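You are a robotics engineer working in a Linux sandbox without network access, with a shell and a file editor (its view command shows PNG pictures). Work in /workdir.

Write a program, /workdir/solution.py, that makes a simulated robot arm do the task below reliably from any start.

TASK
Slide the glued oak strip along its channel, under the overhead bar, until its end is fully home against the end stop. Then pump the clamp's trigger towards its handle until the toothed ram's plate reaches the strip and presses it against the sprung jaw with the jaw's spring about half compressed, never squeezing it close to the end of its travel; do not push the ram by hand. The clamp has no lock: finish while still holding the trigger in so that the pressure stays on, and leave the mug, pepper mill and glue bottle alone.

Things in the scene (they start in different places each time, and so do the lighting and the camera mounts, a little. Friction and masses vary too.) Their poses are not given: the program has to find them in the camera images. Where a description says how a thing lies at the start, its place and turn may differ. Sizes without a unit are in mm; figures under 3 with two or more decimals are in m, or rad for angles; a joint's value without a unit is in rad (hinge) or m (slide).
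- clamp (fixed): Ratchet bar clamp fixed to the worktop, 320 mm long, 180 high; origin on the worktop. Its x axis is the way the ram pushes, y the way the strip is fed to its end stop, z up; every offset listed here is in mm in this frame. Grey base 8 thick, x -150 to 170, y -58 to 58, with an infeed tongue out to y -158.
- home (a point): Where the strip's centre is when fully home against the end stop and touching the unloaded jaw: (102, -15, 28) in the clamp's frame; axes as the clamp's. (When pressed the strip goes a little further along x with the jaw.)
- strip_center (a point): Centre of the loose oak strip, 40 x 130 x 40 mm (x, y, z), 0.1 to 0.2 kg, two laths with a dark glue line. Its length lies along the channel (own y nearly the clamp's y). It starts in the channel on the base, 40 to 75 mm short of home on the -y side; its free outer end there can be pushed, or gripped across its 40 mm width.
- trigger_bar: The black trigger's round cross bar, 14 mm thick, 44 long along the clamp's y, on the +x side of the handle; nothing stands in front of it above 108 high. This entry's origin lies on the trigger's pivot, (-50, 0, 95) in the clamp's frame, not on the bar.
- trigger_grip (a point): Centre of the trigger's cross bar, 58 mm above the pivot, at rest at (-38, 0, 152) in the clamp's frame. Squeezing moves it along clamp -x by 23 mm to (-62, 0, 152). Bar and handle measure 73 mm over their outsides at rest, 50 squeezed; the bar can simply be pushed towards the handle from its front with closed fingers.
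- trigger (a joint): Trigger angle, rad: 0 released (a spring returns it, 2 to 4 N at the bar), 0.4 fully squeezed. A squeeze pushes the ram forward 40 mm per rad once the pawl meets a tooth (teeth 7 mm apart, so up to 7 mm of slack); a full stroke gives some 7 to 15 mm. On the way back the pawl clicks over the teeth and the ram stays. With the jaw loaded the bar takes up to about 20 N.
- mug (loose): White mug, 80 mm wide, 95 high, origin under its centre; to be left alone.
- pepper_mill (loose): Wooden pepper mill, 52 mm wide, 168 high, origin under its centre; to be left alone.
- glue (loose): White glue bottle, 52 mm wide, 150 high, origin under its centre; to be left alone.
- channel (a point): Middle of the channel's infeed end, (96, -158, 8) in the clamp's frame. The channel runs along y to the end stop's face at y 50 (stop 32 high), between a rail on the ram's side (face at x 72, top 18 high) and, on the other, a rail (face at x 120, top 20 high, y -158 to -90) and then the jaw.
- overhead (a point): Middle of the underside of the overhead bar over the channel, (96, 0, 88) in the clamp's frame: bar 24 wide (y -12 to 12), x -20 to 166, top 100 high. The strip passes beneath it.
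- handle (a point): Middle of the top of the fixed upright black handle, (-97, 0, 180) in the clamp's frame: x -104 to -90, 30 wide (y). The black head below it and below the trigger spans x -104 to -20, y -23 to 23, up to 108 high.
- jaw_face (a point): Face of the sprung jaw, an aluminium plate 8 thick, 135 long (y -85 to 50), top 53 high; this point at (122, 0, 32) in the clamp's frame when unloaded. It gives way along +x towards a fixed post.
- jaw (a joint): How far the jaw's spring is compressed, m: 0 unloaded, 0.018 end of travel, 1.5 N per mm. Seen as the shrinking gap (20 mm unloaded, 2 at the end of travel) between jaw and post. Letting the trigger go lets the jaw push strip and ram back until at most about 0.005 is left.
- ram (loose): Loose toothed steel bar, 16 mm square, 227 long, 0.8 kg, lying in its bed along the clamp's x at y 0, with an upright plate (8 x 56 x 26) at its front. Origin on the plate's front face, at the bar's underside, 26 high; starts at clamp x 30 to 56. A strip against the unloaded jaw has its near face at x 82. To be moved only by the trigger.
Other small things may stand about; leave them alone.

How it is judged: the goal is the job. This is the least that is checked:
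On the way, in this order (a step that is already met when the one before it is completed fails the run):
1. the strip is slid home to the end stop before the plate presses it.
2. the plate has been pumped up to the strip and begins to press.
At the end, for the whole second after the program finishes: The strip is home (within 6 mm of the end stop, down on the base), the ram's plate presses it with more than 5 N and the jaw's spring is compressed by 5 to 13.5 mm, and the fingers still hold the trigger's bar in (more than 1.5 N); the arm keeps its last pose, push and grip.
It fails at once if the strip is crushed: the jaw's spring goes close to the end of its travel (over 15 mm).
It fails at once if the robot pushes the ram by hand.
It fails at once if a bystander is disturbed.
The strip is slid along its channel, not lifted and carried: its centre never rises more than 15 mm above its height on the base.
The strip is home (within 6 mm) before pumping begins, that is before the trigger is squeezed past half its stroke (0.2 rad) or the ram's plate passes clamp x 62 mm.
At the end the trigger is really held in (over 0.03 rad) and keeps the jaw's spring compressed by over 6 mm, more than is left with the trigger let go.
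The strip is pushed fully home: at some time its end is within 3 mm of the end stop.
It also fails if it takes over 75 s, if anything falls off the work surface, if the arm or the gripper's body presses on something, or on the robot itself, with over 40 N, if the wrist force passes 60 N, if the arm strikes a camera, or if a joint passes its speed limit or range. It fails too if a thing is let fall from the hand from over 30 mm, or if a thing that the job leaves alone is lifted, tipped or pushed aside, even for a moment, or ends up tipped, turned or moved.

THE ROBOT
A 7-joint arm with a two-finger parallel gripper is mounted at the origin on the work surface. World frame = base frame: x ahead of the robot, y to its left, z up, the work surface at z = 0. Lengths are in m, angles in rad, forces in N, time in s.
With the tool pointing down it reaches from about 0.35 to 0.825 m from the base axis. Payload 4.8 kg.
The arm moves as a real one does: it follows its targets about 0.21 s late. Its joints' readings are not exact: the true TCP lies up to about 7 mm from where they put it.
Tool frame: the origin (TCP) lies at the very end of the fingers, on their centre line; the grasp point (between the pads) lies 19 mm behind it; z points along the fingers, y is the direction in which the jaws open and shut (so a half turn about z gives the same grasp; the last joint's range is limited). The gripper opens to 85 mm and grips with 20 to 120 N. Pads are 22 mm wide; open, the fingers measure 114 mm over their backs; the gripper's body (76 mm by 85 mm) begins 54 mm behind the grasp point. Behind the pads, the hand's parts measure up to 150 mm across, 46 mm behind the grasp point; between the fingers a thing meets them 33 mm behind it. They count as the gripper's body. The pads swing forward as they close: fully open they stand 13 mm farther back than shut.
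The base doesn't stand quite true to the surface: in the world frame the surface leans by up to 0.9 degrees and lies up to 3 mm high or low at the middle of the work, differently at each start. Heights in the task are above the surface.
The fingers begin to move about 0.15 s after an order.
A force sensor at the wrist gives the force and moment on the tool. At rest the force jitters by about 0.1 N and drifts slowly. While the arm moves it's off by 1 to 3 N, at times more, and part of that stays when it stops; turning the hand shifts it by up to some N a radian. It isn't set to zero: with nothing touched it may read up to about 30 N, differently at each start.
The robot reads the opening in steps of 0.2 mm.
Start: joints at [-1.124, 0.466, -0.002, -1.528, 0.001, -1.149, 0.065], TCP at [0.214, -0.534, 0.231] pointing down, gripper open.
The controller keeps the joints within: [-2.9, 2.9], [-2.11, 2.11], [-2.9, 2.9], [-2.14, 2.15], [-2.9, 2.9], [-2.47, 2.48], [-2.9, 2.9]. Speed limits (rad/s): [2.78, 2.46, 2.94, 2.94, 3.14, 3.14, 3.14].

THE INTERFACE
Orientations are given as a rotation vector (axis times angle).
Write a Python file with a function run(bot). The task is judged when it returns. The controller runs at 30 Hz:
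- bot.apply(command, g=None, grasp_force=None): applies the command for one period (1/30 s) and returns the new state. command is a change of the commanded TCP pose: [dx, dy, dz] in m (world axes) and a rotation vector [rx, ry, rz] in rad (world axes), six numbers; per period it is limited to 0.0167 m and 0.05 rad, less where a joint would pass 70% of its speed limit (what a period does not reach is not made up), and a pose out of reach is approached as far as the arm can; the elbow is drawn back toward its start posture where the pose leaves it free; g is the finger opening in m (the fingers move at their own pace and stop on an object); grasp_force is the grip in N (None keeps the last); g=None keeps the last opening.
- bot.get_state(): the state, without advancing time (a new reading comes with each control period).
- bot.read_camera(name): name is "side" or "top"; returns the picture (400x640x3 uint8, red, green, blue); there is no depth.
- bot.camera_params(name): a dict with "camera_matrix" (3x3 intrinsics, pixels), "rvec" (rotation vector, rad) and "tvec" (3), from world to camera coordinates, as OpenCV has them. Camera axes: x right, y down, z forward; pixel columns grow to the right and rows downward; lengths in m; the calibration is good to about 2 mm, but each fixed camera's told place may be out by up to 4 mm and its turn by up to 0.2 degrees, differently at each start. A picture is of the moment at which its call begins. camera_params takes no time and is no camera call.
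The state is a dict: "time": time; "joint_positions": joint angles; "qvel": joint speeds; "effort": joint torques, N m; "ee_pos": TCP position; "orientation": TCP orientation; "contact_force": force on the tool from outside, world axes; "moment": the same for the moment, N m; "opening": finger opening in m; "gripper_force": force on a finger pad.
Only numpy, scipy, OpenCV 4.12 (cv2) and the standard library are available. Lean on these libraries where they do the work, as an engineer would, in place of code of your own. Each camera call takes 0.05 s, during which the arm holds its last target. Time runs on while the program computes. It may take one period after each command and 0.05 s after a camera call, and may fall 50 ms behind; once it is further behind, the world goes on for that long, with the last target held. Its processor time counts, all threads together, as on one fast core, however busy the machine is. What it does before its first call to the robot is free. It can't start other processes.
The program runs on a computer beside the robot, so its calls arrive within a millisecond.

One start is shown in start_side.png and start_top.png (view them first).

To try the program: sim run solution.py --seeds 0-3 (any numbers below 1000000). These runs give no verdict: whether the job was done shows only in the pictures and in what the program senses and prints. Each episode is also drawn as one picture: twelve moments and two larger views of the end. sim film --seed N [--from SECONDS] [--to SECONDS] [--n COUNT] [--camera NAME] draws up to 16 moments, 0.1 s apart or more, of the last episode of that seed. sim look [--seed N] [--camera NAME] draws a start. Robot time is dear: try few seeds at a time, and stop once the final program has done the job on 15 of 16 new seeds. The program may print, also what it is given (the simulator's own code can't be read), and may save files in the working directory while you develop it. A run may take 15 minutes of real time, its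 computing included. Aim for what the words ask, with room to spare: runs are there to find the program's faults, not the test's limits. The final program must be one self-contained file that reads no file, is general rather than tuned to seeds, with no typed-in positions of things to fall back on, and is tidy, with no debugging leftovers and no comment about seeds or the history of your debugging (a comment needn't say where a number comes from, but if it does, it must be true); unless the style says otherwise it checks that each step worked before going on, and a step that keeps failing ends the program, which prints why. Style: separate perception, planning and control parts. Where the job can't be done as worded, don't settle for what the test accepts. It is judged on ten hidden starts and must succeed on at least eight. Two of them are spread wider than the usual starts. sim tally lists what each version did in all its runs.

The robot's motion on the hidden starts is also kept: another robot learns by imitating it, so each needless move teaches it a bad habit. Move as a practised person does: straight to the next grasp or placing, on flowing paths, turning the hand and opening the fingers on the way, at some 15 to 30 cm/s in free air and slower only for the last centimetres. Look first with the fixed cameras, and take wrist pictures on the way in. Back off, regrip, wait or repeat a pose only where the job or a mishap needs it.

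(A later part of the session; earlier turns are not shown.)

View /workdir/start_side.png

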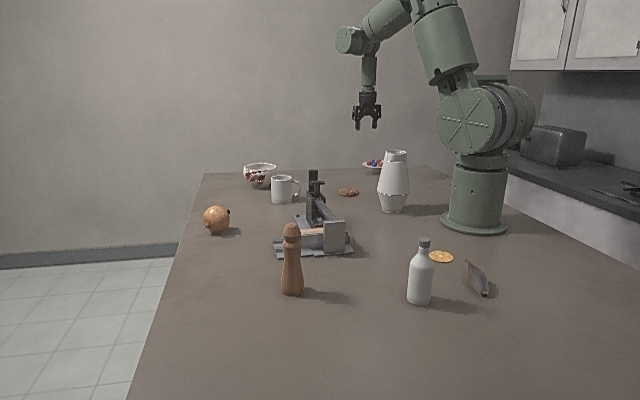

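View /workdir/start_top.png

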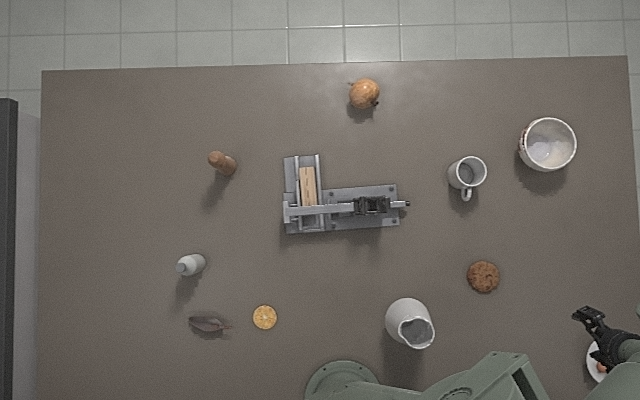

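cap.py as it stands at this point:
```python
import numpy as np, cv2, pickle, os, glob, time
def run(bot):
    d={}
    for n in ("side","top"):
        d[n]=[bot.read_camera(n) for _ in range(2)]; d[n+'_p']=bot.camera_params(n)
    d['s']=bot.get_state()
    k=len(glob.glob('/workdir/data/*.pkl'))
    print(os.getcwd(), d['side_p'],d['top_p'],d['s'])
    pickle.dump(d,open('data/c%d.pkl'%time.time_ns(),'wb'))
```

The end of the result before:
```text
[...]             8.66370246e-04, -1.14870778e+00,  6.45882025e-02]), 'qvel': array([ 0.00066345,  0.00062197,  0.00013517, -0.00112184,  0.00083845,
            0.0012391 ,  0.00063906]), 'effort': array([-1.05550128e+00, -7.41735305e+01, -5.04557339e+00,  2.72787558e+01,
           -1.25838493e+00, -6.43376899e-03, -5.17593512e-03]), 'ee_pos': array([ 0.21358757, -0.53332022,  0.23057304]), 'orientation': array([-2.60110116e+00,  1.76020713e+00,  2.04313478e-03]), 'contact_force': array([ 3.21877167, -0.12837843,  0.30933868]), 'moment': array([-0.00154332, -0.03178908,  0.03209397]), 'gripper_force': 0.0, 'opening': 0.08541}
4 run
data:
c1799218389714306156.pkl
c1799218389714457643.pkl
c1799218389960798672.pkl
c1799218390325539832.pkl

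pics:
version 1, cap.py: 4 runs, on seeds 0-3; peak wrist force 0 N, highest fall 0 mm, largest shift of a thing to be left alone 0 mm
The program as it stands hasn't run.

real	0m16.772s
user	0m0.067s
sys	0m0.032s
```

```bash
cd /workdir; sed -i '/print/d' cap.py; sim run cap.py --seeds 4-15 | tail -1; cat > v.py <<'E'
import pickle,glob,cv2,numpy as np
D=[pickle.load(open(f,'rb')) for f in sorted(glob.glob('data/c*.pkl'))]
for n in('top','side'):
    ims=[d[n][0][:,:,::-1] for d in D]
    cv2.imwrite(f'm_{n}.png',np.vstack([np.hstack([cv2.resize(i,(480,300),interpolation=cv2.INTER_AREA) for i in ims[r*4:r*4+4]]) for r in range(4)]))
print(np.std(D[0]['top'][0].astype(float)-D[0]['top'][1]))
for d in D: print(d['top_p']['tvec'])
E
python3 v.py
```

View /workdir/m_top.png

View /workdir/m_side.png

```text
12 run
4.415249399699773
[0.04327503 0.55648058 1.25132477]
[0.03556408 0.53665301 1.25559433]
[0.02283448 0.5580773  1.22897757]
[0.00991502 0.56010535 1.248466  ]
[0.02969112 0.54569904 1.24326882]
[0.03296694 0.56344988 1.25414876]
[0.01109117 0.56024686 1.25764253]
[0.02941183 0.55449874 1.2246427 ]
[0.04067505 0.56321877 1.25334556]
[-0.00168433  0.55313143  1.25539484]
[0.00201865 0.53104812 1.28639401]
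[0.04625986 0.55550469 1.25134702]
[0.01784811 0.55632398 1.24154071]
[0.00986909 0.53107701 1.2602179 ]
[0.03706221 0.55129778 1.26939285]
[0.03666969 0.54458579 1.25147108]
```

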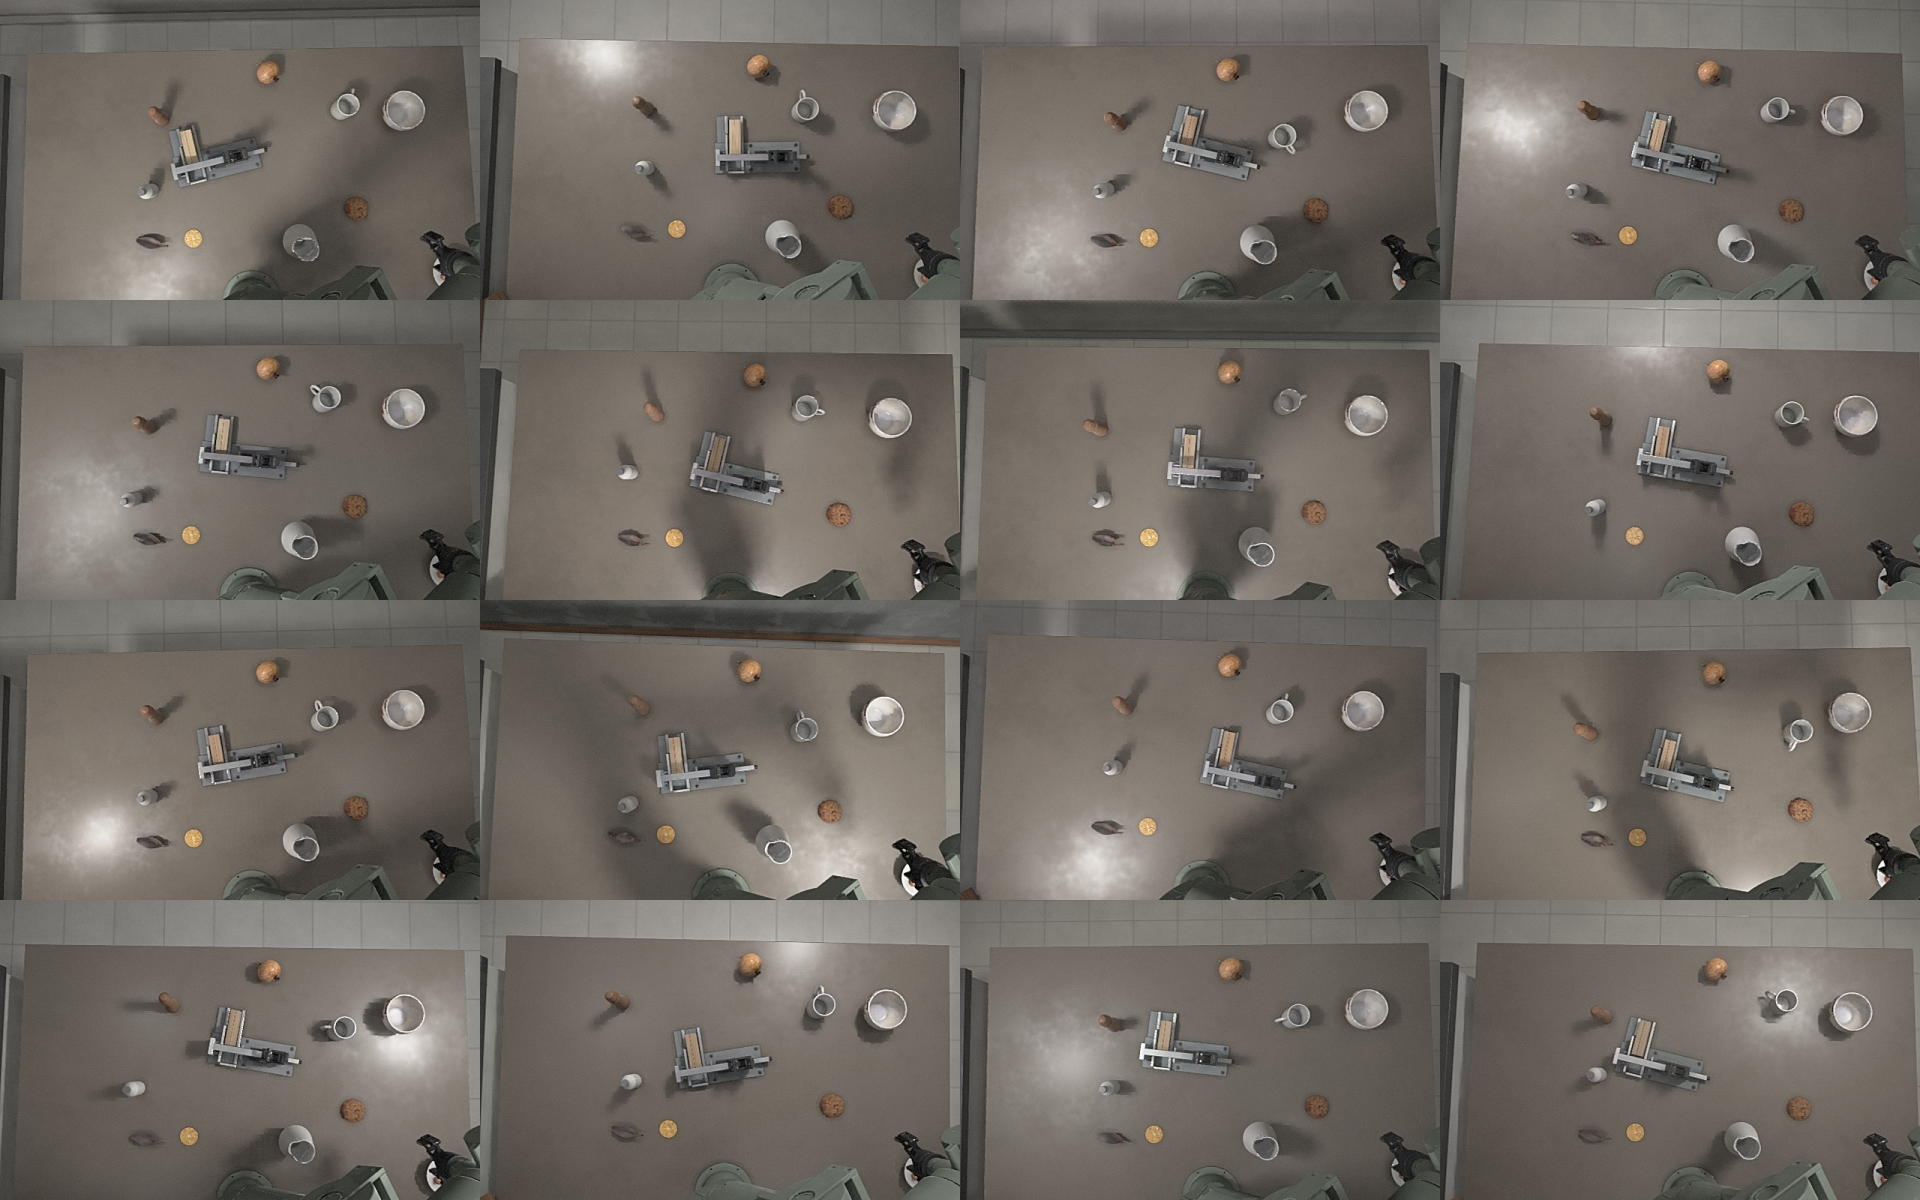

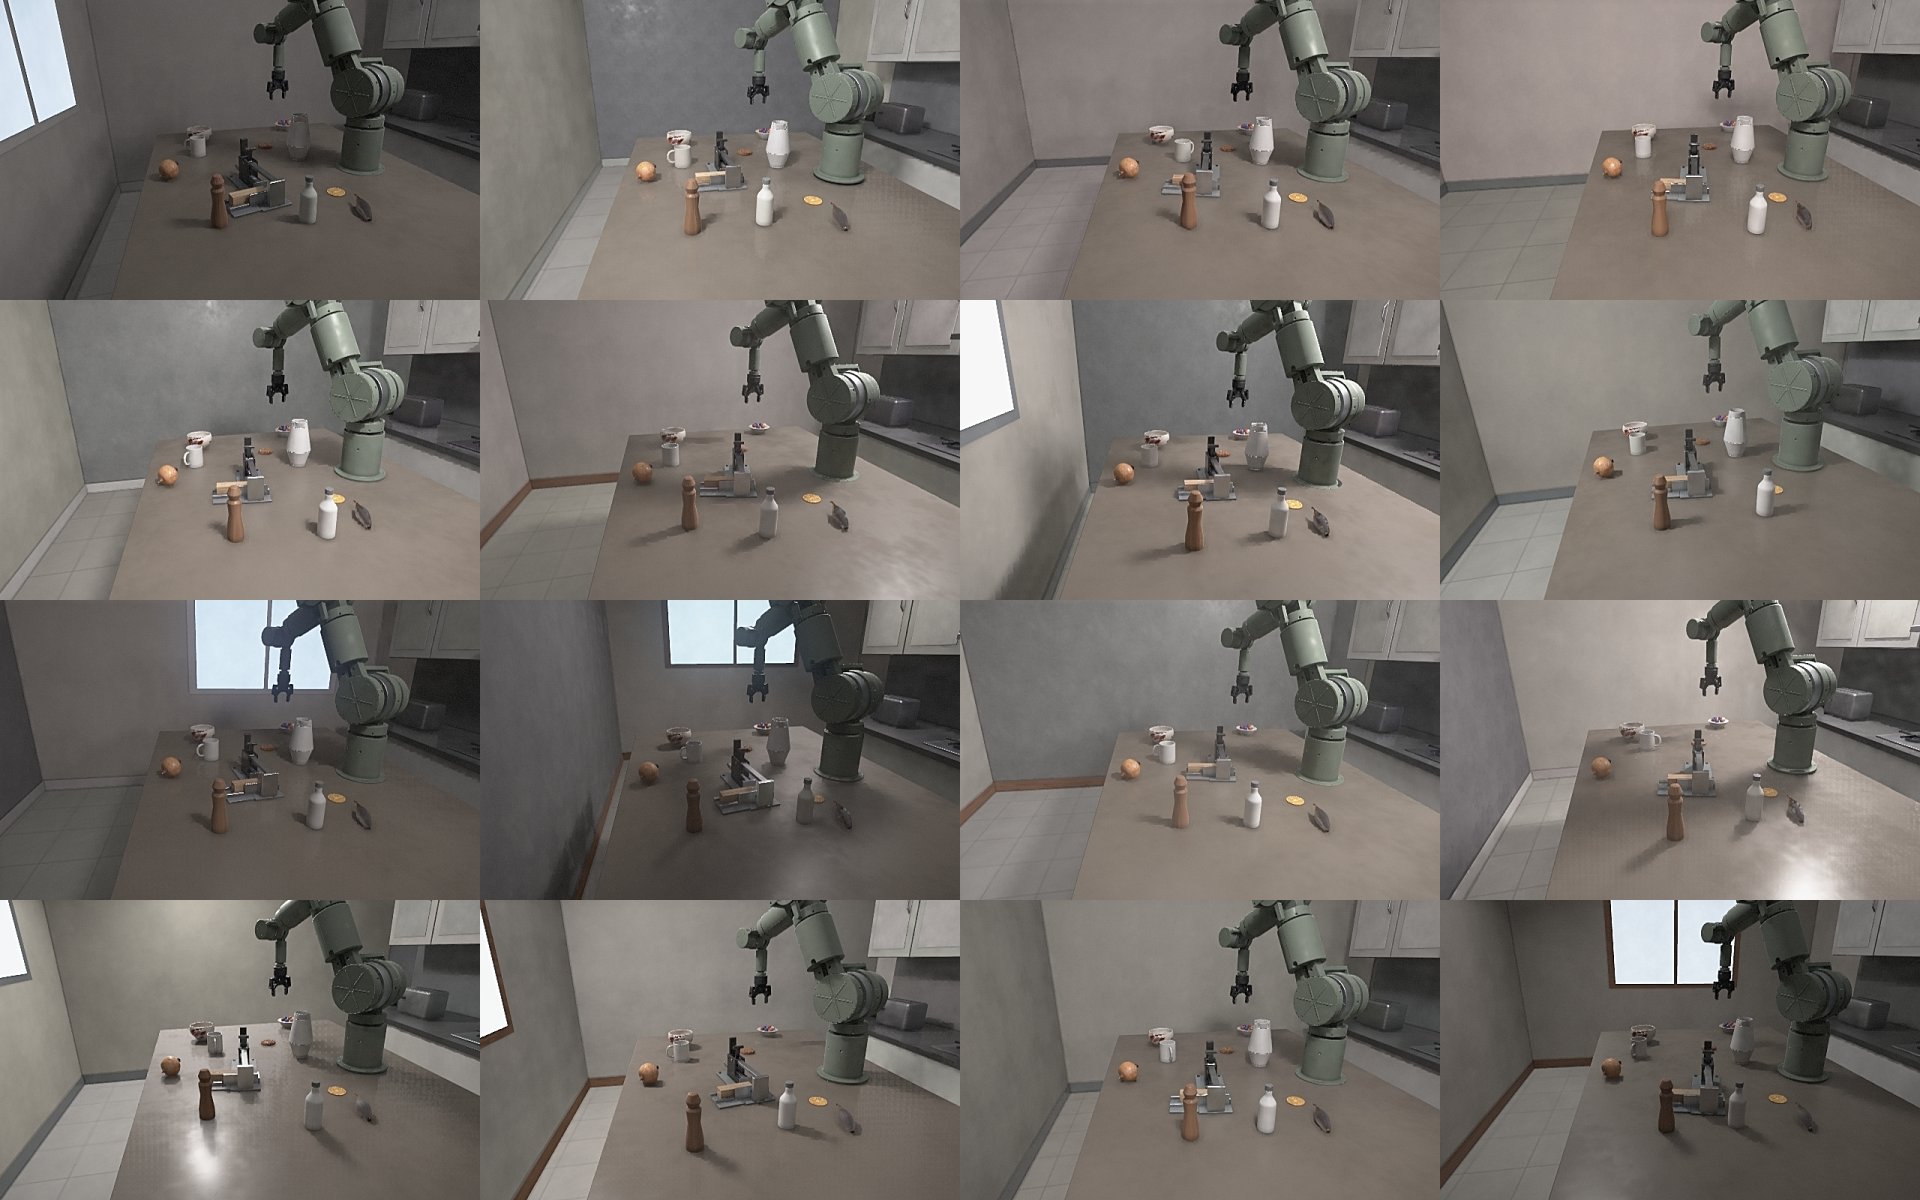

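```bash
cd /workdir; cat > v2.py <<'E'
import pickle,glob,cv2,numpy as np
D=[pickle.load(open(f,'rb')) for f in sorted(glob.glob('data/c*.pkl'))]
t=[];s=[]
for k in (0,1,5,9,12,13):
    d=D[k]
    t.append(cv2.resize(np.mean(d['top'],0).astype(np.uint8)[130:270,215:445,::-1],None,fx=4,fy=4,interpolation=cv2.INTER_CUBIC))
    s.append(cv2.resize(np.mean(d['side'],0).astype(np.uint8)[160:300,230:420,::-1],None,fx=4,fy=4,interpolation=cv2.INTER_CUBIC))
cv2.imwrite('z_top.png',np.vstack([np.hstack(t[i:i+2]) for i in (0,2,4)]))
cv2.imwrite('z_side.png',np.vstack([np.hstack(s[i:i+2]) for i in (0,2,4)]))
for n in ('top','side'):
    p=D[0][n+'_p'];R=cv2.Rodrigues(p['rvec'])[0];print(-R.T@p['tvec'])
E
python3 v2.py
```

View /workdir/z_top.png

View /workdir/z_side.png

```text
[0.4709618  0.03387293 1.28623662]
[0.7655481  1.10593416 0.4939673 ]
```

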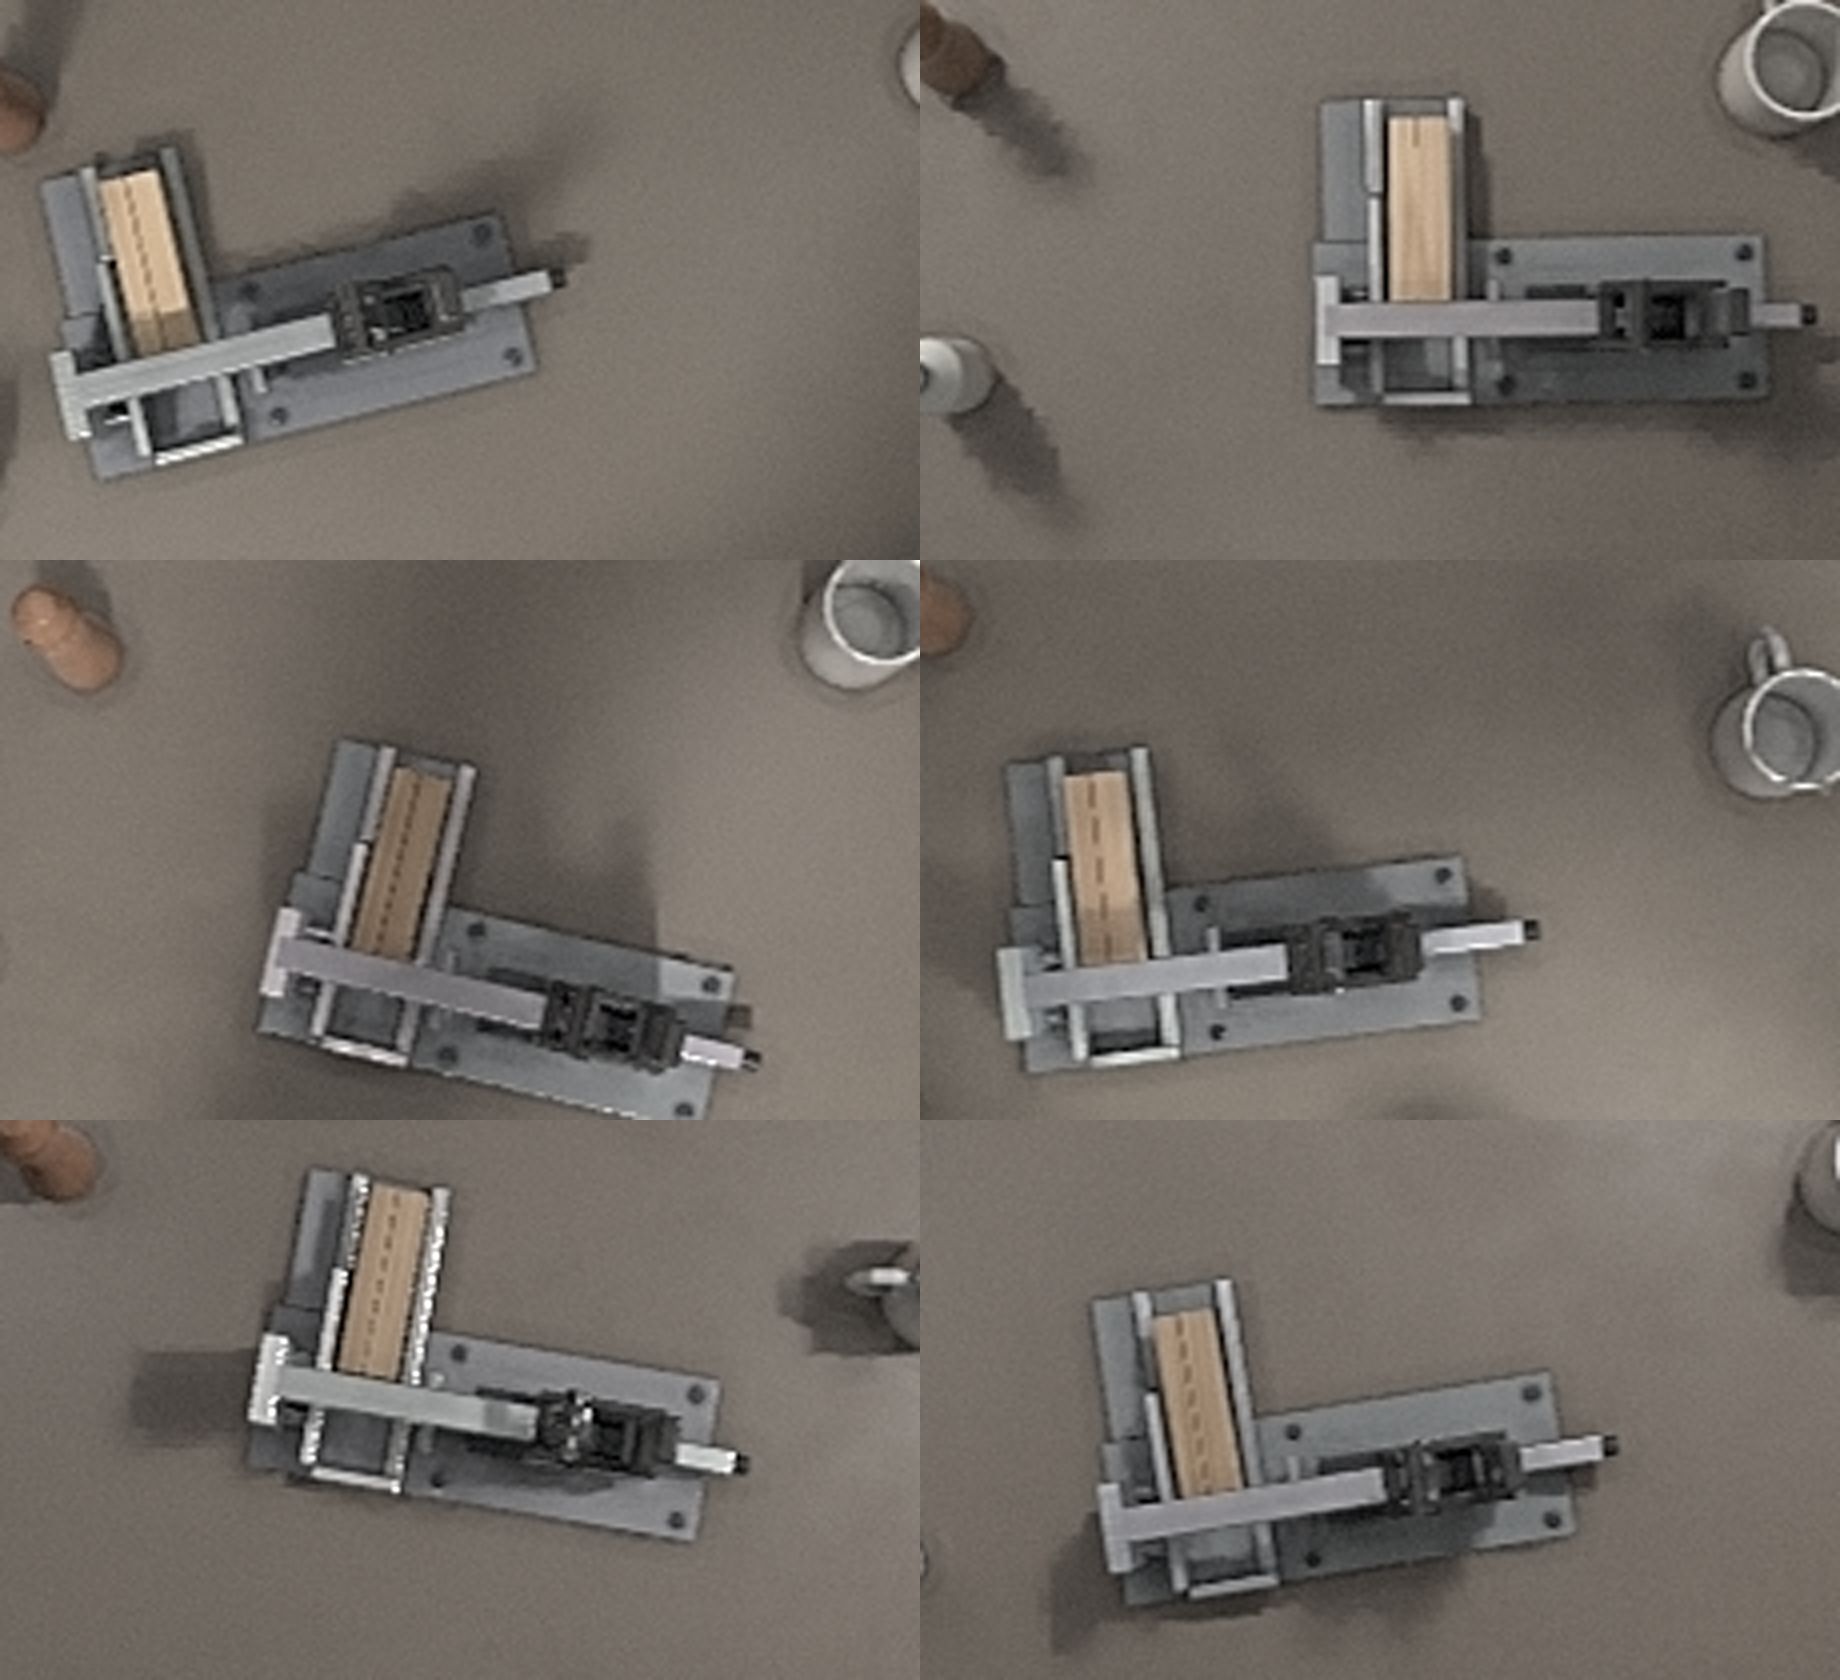

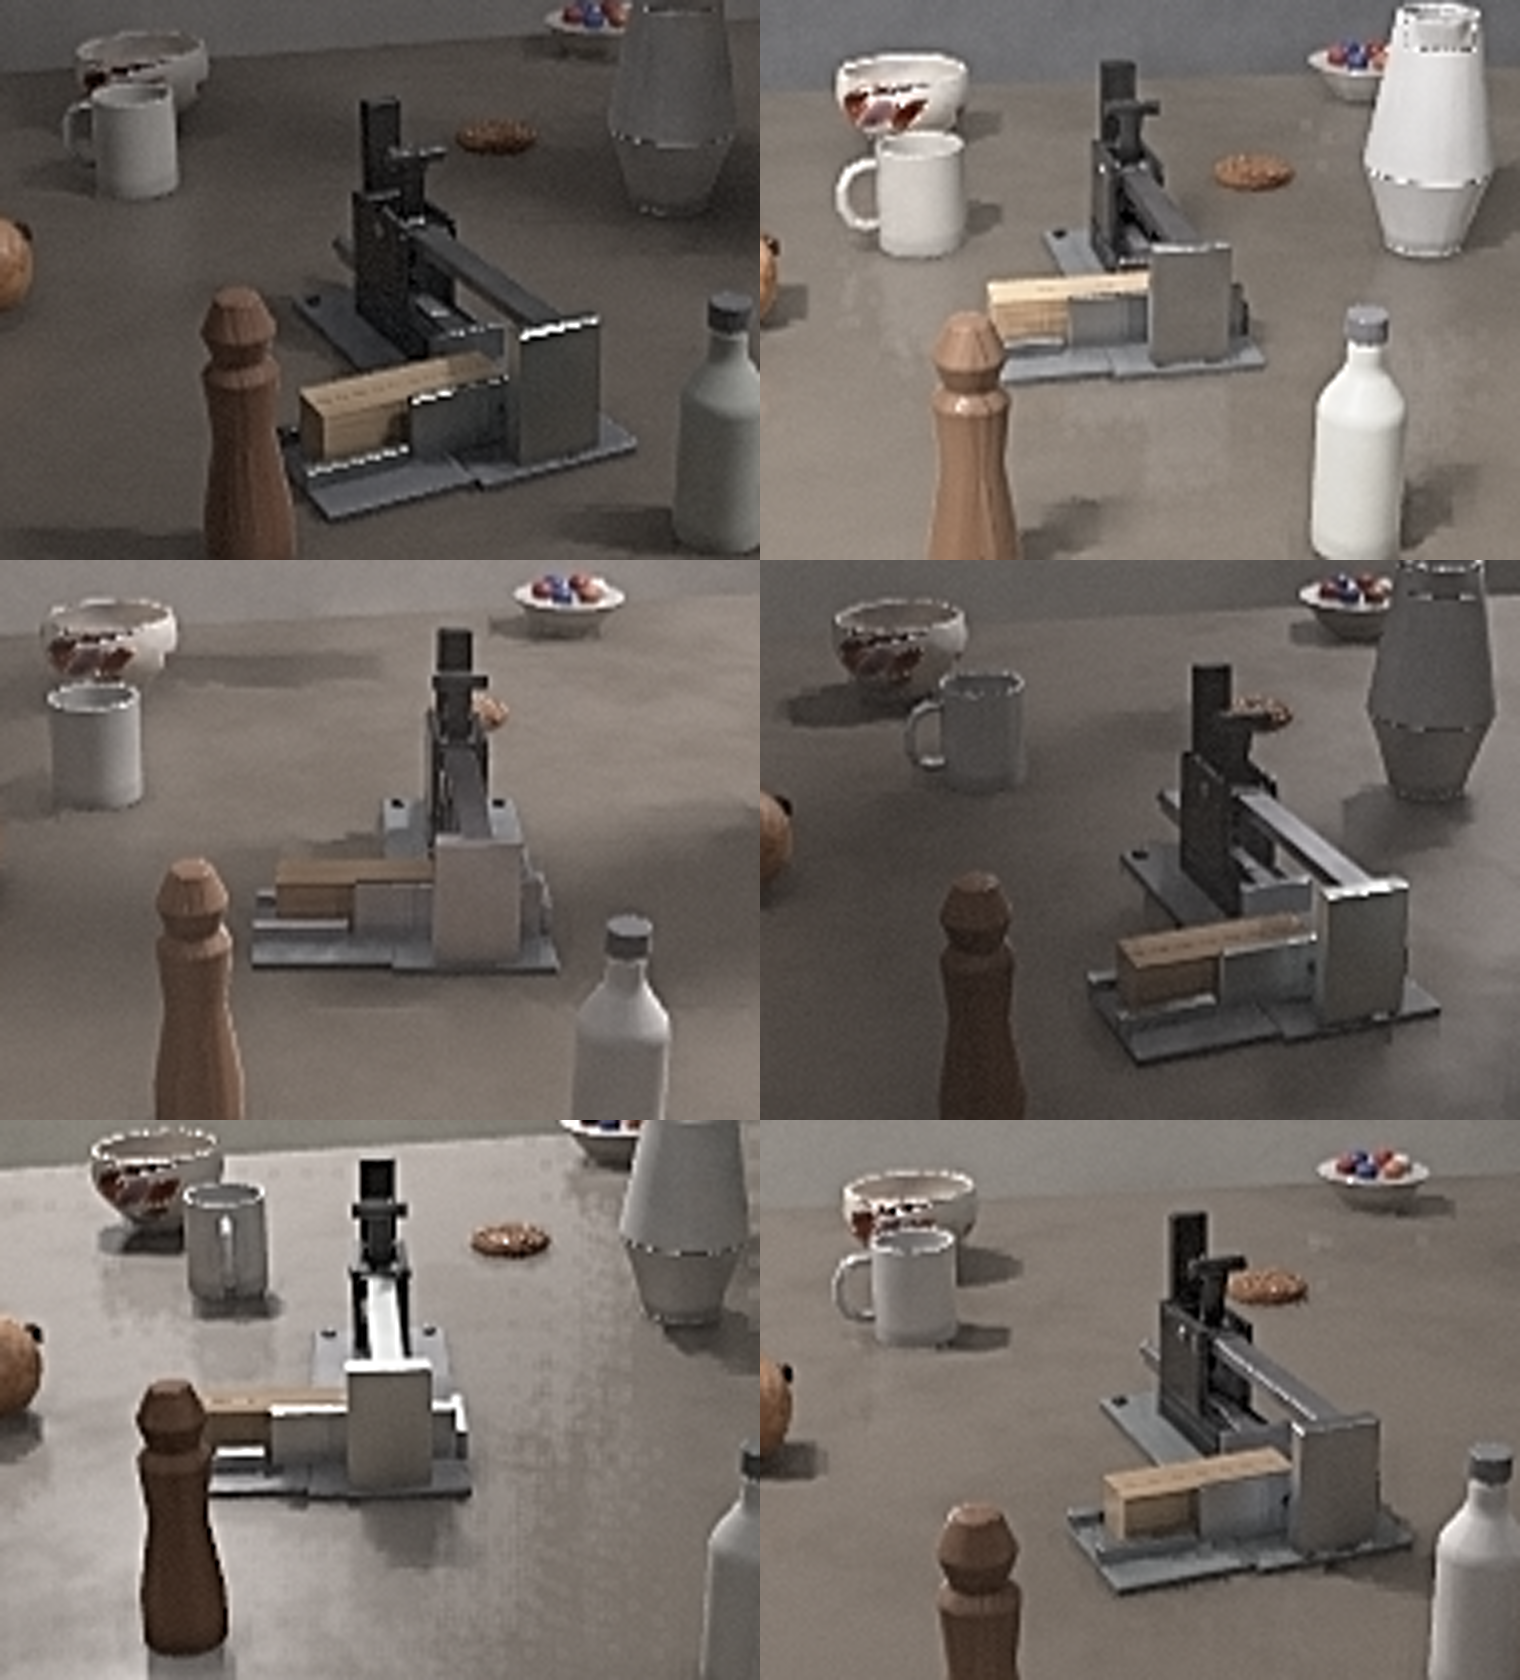

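```bash
cd /workdir; cat > p1.py <<'E'
import pickle,glob,cv2,numpy as np,time
from scipy.optimize import minimize
from scipy.ndimage import map_coordinates
D=[pickle.load(open(f,'rb')) for f in sorted(glob.glob('data/c*.pkl'))]
def proj(p,P):
    R=cv2.Rodrigues(p['rvec'])[0];q=(P@R.T+p['tvec'])@p['camera_matrix'].T
    return q[...,:2]/q[...,2:]
def W(pose,P):
    c,s=np.cos(pose[2]),np.sin(pose[2]);return P@np.array([[c,s,0],[-s,c,0],[0,0,1]])+[pose[0],pose[1],0]
def rect(img,p,pose,xs,ys,z):
    X,Y=np.meshgrid(xs,ys);uv=proj(p,W(pose,np.dstack([X,Y,X*0+z]))).astype(np.float32)
    return cv2.remap(img,uv[...,0],uv[...,1],cv2.INTER_CUBIC)
def feats(im):
    f=im.astype(np.float32)+4
    return np.log(f[...,0]/f[...,2]), np.log(f.mean(-1))
if __name__=='__main__':
  ims=[]
  for k in range(16):
    d=D[k];im=d['top'][0];w,l=feats(im)
    ims.append(np.clip((w-np.median(w[100:300,100:540]))*400+100,0,255).astype(np.uint8)[100:300,160:480])
  cv2.imwrite('w.png',np.vstack([np.hstack(ims[i:i+4]) for i in (0,4,8,12)]))
E
python3 p1.py
```

View /workdir/w.png

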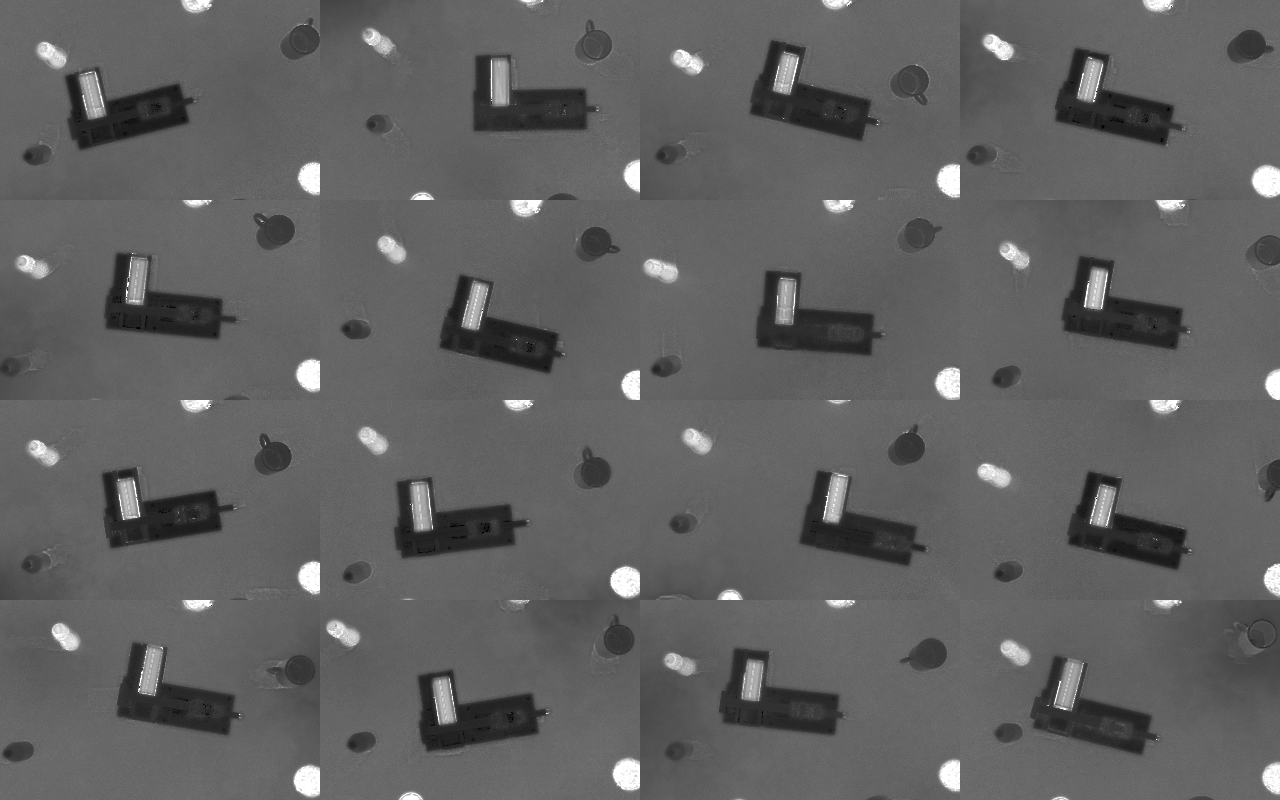

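```bash
cd /workdir; cat > p2.py <<'E'
from p1 import *
from scipy.optimize import least_squares
def coarse(img,p):
    w,l=feats(img); res=.006
    xs=np.arange(0.05,1.0,res); ys=np.arange(-.65,.65,res)
    pl=rect(cv2.GaussianBlur(w,(0,0),1),p,(0,0,0),xs,ys,.02)
    pl=np.clip(pl-np.median(pl),-.2,.2)
    g=np.arange(-33,34)*res;X,Y=np.meshgrid(g,g);best=(-1,)
    for a in np.radians(np.arange(0,360,6)):
        x=X*np.cos(a)+Y*np.sin(a);y=-X*np.sin(a)+Y*np.cos(a)-.04
        T=np.zeros(X.shape,np.float32)
        T[(x>-.15)&(x<.17)&(abs(y)<.058)]=-1;T[(x>.064)&(x<.165)&(y>-.158)&(y<0)]=-1
        T[(x>.078)&(x<.118)&(y>-.138)&(y<-.015)]=1
        m=cv2.matchTemplate(pl,T,cv2.TM_CCOEFF_NORMED);_,v,_,(i,j)=cv2.minMaxLoc(m)
        if v>best[0]: best=(v,xs[i+33]-.04*np.sin(a),ys[j+33]+.04*np.cos(a),a)
    return best
SEG=[((-150,58),(170,58)),((170,58),(170,35)),((160,-158),(66,-158)),((55,-58),(-150,-58)),((-150,-58),(-150,-20)),((-150,20),(-150,58)),((170,-35),(170,-58)),((64,-150),(64,-65)),((165,-65),(165,-150))]
def fine(img,p,pose):
    w,l=feats(img);P=[];N=[]
    for a,b in SEG:
        a=np.array(a)/1e3;b=np.array(b)/1e3;L=np.linalg.norm(b-a);t=(b-a)/L
        for s in np.arange(.005,L-.003,.004):P.append([*(a+s*t),.008]);N.append([-t[1],t[0],0])
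    P=np.array(P);N=np.array(N)
    for sg,o in((2,.005),(.8,.002)):
        ws=cv2.GaussianBlur(w,(0,0),sg)
        def S(P,q): uv=proj(p,W(q,P));return map_coordinates(ws,uv.T[::-1],order=1)
        sc=np.array([.001,.001,.006])
        f=lambda d:-np.mean(S(P+o*N,pose+d*sc)-S(P-o*N,pose+d*sc))
        r=minimize(f,np.zeros(3),method='Nelder-Mead',options=dict(initial_simplex=np.vstack([np.zeros(3),np.eye(3)*2]),xatol=.05,fatol=1e-4));pose=pose+r.x*sc
    return pose,-r.fun
if __name__=='__main__':
  acc={z:[] for z in(.008,.05,.1)};poses=[]
  for d in D:
    t=time.time();img=np.mean(d['top'],0);b=coarse(img,d['top_p']);t1=time.time();pose,s=fine(img,d['top_p'],np.array(b[1:]));poses.append(pose)
    print(np.round(b,3),np.round(pose,4),round(s,3),round(t1-t,2),round(time.time()-t1,2))
    for z in acc: acc[z].append(rect(img,d['top_p'],pose,np.arange(-.22,.2,.0005),np.arange(-.18,.08,.0005),z))
  pickle.dump(poses,open('poses.pk','wb'))
  o=[]
  for z in acc:
    m=np.clip(np.mean(acc[z],0)*1.3,0,255).astype(np.uint8)[:,:,::-1].copy();m=cv2.resize(m,None,fx=1.5,fy=1.5)
    for x in range(-200,201,20): cv2.line(m,((x+220)*3,0),((x+220)*3,12),(0,255,0));cv2.putText(m,str(x),((x+220)*3-12,25),0,.4,(0,255,0))
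    for y in range(-160,80,20): cv2.line(m,(0,(y+180)*3),(12,(y+180)*3),(0,255,0));cv2.putText(m,str(y),(14,(y+180)*3+4),0,.4,(0,255,0))
    o.append(m)
  cv2.imwrite('mean.png',np.vstack(o[:2]));cv2.imwrite('mean2.png',o[2])
E
OMP_NUM_THREADS=1 python3 p2.py
```

View /workdir/mean.png

```text
[0.847 0.509 0.116 1.78 ] [0.5104 0.1146 1.7895] 0.049 0.19 0.07
[ 0.831  0.508 -0.102  1.676] [ 0.5062 -0.0996  1.6065] 0.043 0.12 0.08
[ 0.861  0.533 -0.018  1.361] [ 0.5309 -0.0139  1.3231] 0.053 0.12 0.08
[0.871 0.515 0.024 1.361] [0.5154 0.0279 1.3604] 0.053 0.13 0.07
[0.885 0.502 0.008 1.466] [0.502  0.0052 1.4529] 0.044 0.09 0.08
[ 0.882  0.443 -0.018  1.361] [ 0.4415 -0.0197  1.3535] 0.051 0.08 0.05
[ 0.874  0.466 -0.028  1.466] [ 0.4688 -0.0317  1.5094] 0.044 0.14 0.08
[0.849 0.49  0.026 1.466] [0.4927 0.0306 1.4312] 0.051 0.13 0.08
[0.854 0.502 0.018 1.676] [0.5067 0.0136 1.7032] 0.054 0.13 0.08
[0.867 0.46  0.072 1.676] [0.4605 0.0709 1.7085] 0.047 0.13 0.08
[ 0.829  0.431 -0.156  1.361] [ 0.4258 -0.1603  1.404 ] 0.039 0.08 0.05
[0.868 0.443 0.018 1.361] [0.4433 0.0183 1.3337] 0.055 0.07 0.04
[ 0.868  0.533 -0.024  1.361] [ 0.5334 -0.0301  1.407 ] 0.046 0.1 0.07
[0.877 0.467 0.014 1.78 ] [0.4647 0.016  1.7519] 0.049 0.11 0.06
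[0.891 0.52  0.08  1.466] [0.5206 0.0812 1.4483] 0.044 0.08 0.05
[0.812 0.473 0.114 1.361] [0.4735 0.1186 1.3463] 0.039 0.09 0.04
```

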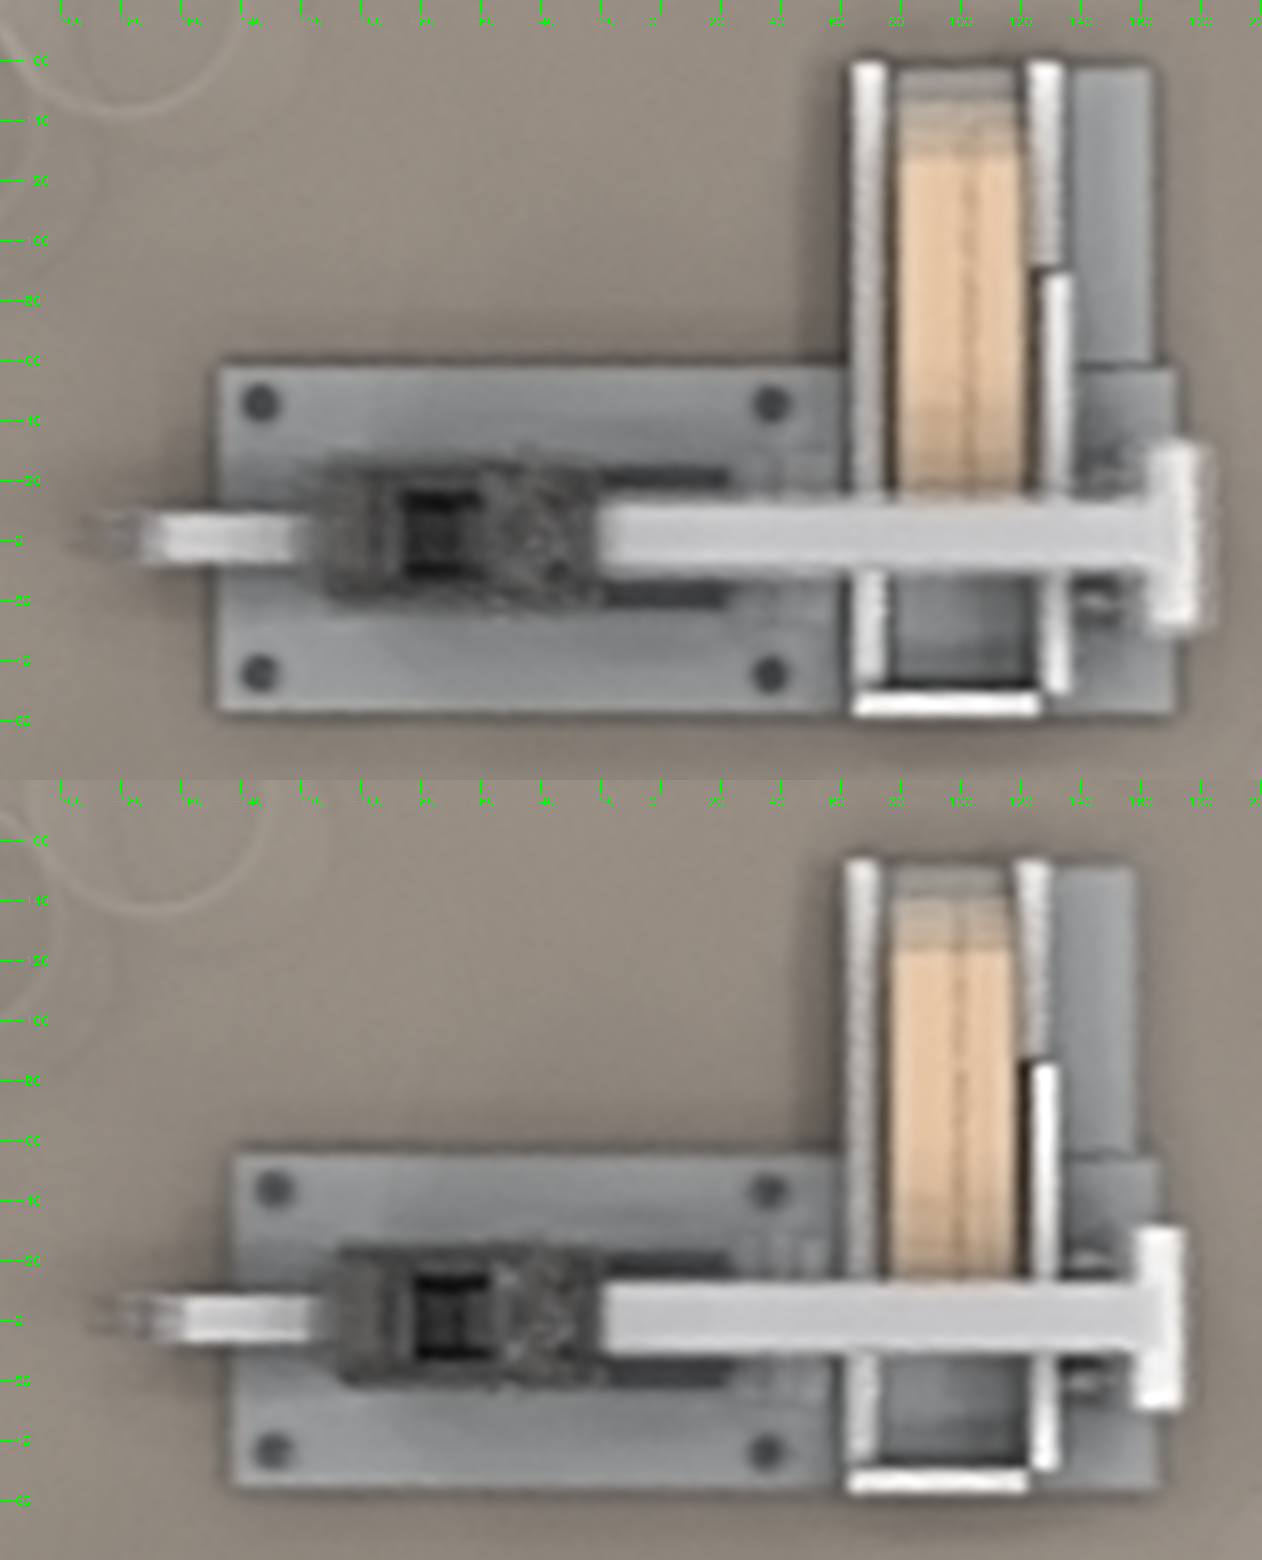

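```bash
cd /workdir; cat > percep.txt <<'E'
"""Slide the oak strip home in the ratchet bar clamp, then pump the trigger and hold it in.

Perception finds the clamp, the strip and the jaw in the top camera's pictures, planning turns
them into hand paths, control follows the paths and feels for contact, and run() ties the steps
together. Lengths are in m; "local" coordinates are in the clamp's frame.
"""
from dataclasses import dataclass

import cv2
import numpy as np
from scipy.ndimage import gaussian_filter1d, map_coordinates
from scipy.optimize import minimize
from scipy.spatial.transform import Rotation

MM = 1e-3
DT = 1 / 30


class StepFailed(Exception):
    """A step did not work and cannot be put right."""


@dataclass
class Frame:
    """An upright frame on the work surface."""
    x: float
    y: float
    yaw: float

    @property
    def axes(self):
        c, s = np.cos(self.yaw), np.sin(self.yaw)
        return np.array([[c, s, 0], [-s, c, 0], [0, 0, 1]])

    def to_world(self, local):
        return np.asarray(local) @ self.axes + [self.x, self.y, 0]

    def to_local(self, world):
        return (np.asarray(world) - [self.x, self.y, 0]) @ self.axes.T


# ---------------------------------------------------------------------------- perception

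# Straight pieces of the base's outline in mm, with the worktop on their left.
BASE_OUTLINE = [((-150, 58), (170, 58)), ((170, 58), (170, 35)), ((170, -35), (170, -58)),
                ((162, -65), (162, -150)), ((160, -158), (62, -158)), ((60, -150), (60, -65)),
                ((55, -58), (-150, -58)), ((-150, -58), (-150, -20)), ((-150, 20), (-150, 58))]


class View:
    """A top picture as brightness and warmth (log of red over blue).

    Warmth hardly changes with light and shade: the clamp is colder than the worktop, oak warmer.
    """

    def __init__(self, picture, params):
        rgb = picture.astype(np.float32) + 4
        self.brightness = cv2.cvtColor(rgb, cv2.COLOR_RGB2GRAY)
        self.warmth = np.log(rgb[..., 0] / rgb[..., 2])
        extrinsics = np.column_stack([cv2.Rodrigues(params["rvec"])[0], params["tvec"]])
        self.projection = params["camera_matrix"] @ extrinsics

    def sample(self, channel, points):
        """The channel's values where the world points appear."""
        u, v, w = np.moveaxis(points @ self.projection[:, :3].T + self.projection[:, 3], -1, 0)
        return map_coordinates(channel, [v / w, u / w], order=1, mode="nearest")

    def plan(self, channel, frame, xs, ys, z):
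        """The channel on a level grid in the frame: one row per y, one column per x."""
        x, y = np.meshgrid(xs, ys)
        return self.sample(channel, frame.to_world(np.dstack([x, y, np.full_like(x, z)])))


def search_clamp(view):
    """Rough clamp frame, by matching its plan over the arm's whole reach and at every turn."""
    cell, half, middle_y = 8 * MM, 25, -40 * MM
    xs, ys = np.arange(0.0, 1.05, cell), np.arange(-0.7, 0.7, cell)
    plan = view.plan(cv2.GaussianBlur(view.warmth, (0, 0), 1.2), Frame(0, 0, 0), xs, ys, 20 * MM)
    plan = np.clip(plan - np.median(plan), -0.2, 0.2)
    gx, gy = np.meshgrid(*[np.arange(-half, half + 1) * cell] * 2)
    grid = np.dstack([gx, gy, np.zeros_like(gx)])
    best_score, best = -1, None
    for yaw in np.radians(np.arange(0, 360, 6)):
        x, y, _ = np.moveaxis(Frame(0, 0, yaw).to_local(grid) + [0, middle_y, 0], -1, 0) / MM
        template = np.zeros(x.shape, np.float32)
        template[(x > -150) & (x < 170) & (abs(y) < 58)] = -1
        template[(x > 60) & (x < 162) & (y > -158) & (y < 0)] = -1
        template[(x > 77) & (x < 117) & (y > -138) & (y < -15)] = 1
        _, score, _, (i, j) = cv2.minMaxLoc(cv2.matchTemplate(plan, template, cv2.TM_CCOEFF_NORMED))
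        if score > best_score:
            origin = Frame(xs[i + half], ys[j + half], yaw).to_world([0, -middle_y, 0])
            best_score, best = score, Frame(origin[0], origin[1], yaw)
    if best_score < 0.5:
        raise StepFailed(f"no clamp in the top picture (best match {best_score:.2f})")
    return best


def find_clamp(view):
    """The clamp's frame, refined until the base's outline lies on the step in warmth."""
    points, normals = [], []
    for start, end in np.array(BASE_OUTLINE) * MM:
        length = np.linalg.norm(end - start)
        along = (end - start) / length
        for s in np.arange(5 * MM, length - 3 * MM, 4 * MM):
            points.append([*(start + s * along), 8 * MM])
            normals.append([-along[1], along[0], 0])
    points, normals = np.array(points), np.array(normals)

    rough = search_clamp(view)
    pose, unit = np.array([rough.x, rough.y, rough.yaw]), np.array([MM, MM, 0.006])
    for blur, reach in ((2.0, 5 * MM), (0.8, 2 * MM)):
        warmth = cv2.GaussianBlur(view.warmth, (0, 0), blur)
        pairs = np.array([points + reach * normals, points - reach * normals])

        def misfit(step):
            outside, inside = view.sample(warmth, Frame(*(pose + step * unit)).to_world(pairs))
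            return np.mean(inside - outside)

        simplex = np.vstack([np.zeros(3), 2 * np.eye(3)])
        fit = minimize(misfit, np.zeros(3), method="Nelder-Mead",
                       options={"initial_simplex": simplex, "xatol": 0.05})
        pose = pose + fit.x * unit
    return Frame(*pose)
E
cat percep.txt > exp.py; cat >> exp.py <<'E'
import pickle,time
def run(bot):
    log=[];pics=[]
    par=bot.camera_params('top');img=bot.read_camera('top');C=find_clamp(View(img,par))
    s=bot.get_state();cmd=s['ee_pos'].copy();R=Rotation.from_rotvec(s['orientation'])
    pics.append((s['time'],img,bot.read_camera('side')))
    def step(p,dr=np.zeros(3),tag=''):
        nonlocal cmd,s
        s=bot.apply(np.r_[p-cmd,dr],g=0.0,grasp_force=60);cmd=p.copy()
        log.append((s['time'],*C.to_local(cmd),*C.to_local(s['ee_pos']),*(C.axes@s['contact_force']),s['opening'],*s['joint_positions'],*s['orientation']))
    def move(l,T,rot=np.zeros(3)):
        a=cmd.copy();b=C.to_world(np.array(l)*MM);n=int(T*30);u0=0
        for i in range(1,n+1):
            t=i/n;u=t*t*(3-2*t);step(a+(b-a)*u,rot*(u-u0));u0=u
    def snap(): pics.append((s['time'],bot.read_camera('top'),bot.read_camera('side')))
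    def hold(n):
        for _ in range(n):step(cmd)
    def guard(d,v,L,F):
        f0=s['contact_force'].copy();d=np.array(d)@C.axes
        for i in range(int(L/v*30)):
            step(cmd+d*v*MM/30)
            if -(s['contact_force']-f0)@d>F: return True
    G=Rotation.from_matrix(np.column_stack([-C.axes[0],C.axes[1],[0,0,-1]]))
    rv=(G*R.inv()).as_rotvec();print(rv)
    assert np.linalg.norm(rv)<1.5
    move([97,-185,240],3.5,rv);move([97,-185,28],1.5);hold(10);snap()
    move([97,-112,28],1.3);guard([0,1,0],10,35,5);hold(12);snap()
    l=C.to_local(cmd)/MM;print(l)
    move([97,-110,28],.4);move([97,-110,140],.8);move([-5,0,140],1);hold(10);snap()
    guard([-1,0,0],12,55,12);hold(10);snap();e=C.to_local(s['ee_pos'])[0]/MM;print(e)
    for k in range(4):
        move([e+27,0,140],.7);hold(8);snap()
        hit=guard([-1,0,0],20,26,13);hold(10);snap()
        if hit:break
    pickle.dump((np.array(log),pics,par,bot.camera_params('side'),(C.x,C.y,C.yaw)),open('exp.pk','wb'))
E
sim run exp.py --seeds 0; ls pics; python3 -c "import matplotlib"
```

```text
seed 0: ran (26.46 s, 0.06 s of it while the program computed)
  peaks (forces smoothed over 0.04 s; joint_speed as a share of its limit): {'wrist_N': 28.26, 'joint_speed': 0.29}
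  printed:
    [-1.49762553e-03 -1.01127656e-04 -6.24696175e-01]
    [ 97.         -86.33333333  28.        ]
    -53.457628659784426
seed 0 drawn, picture: /workdir/pics/film_17_0.png
1 run
film_17_0.png
Traceback (most recent call last):
  File "<string>", line 1, in <module>
    import matplotlib
ModuleNotFoundError: No module named 'matplotlib'
```

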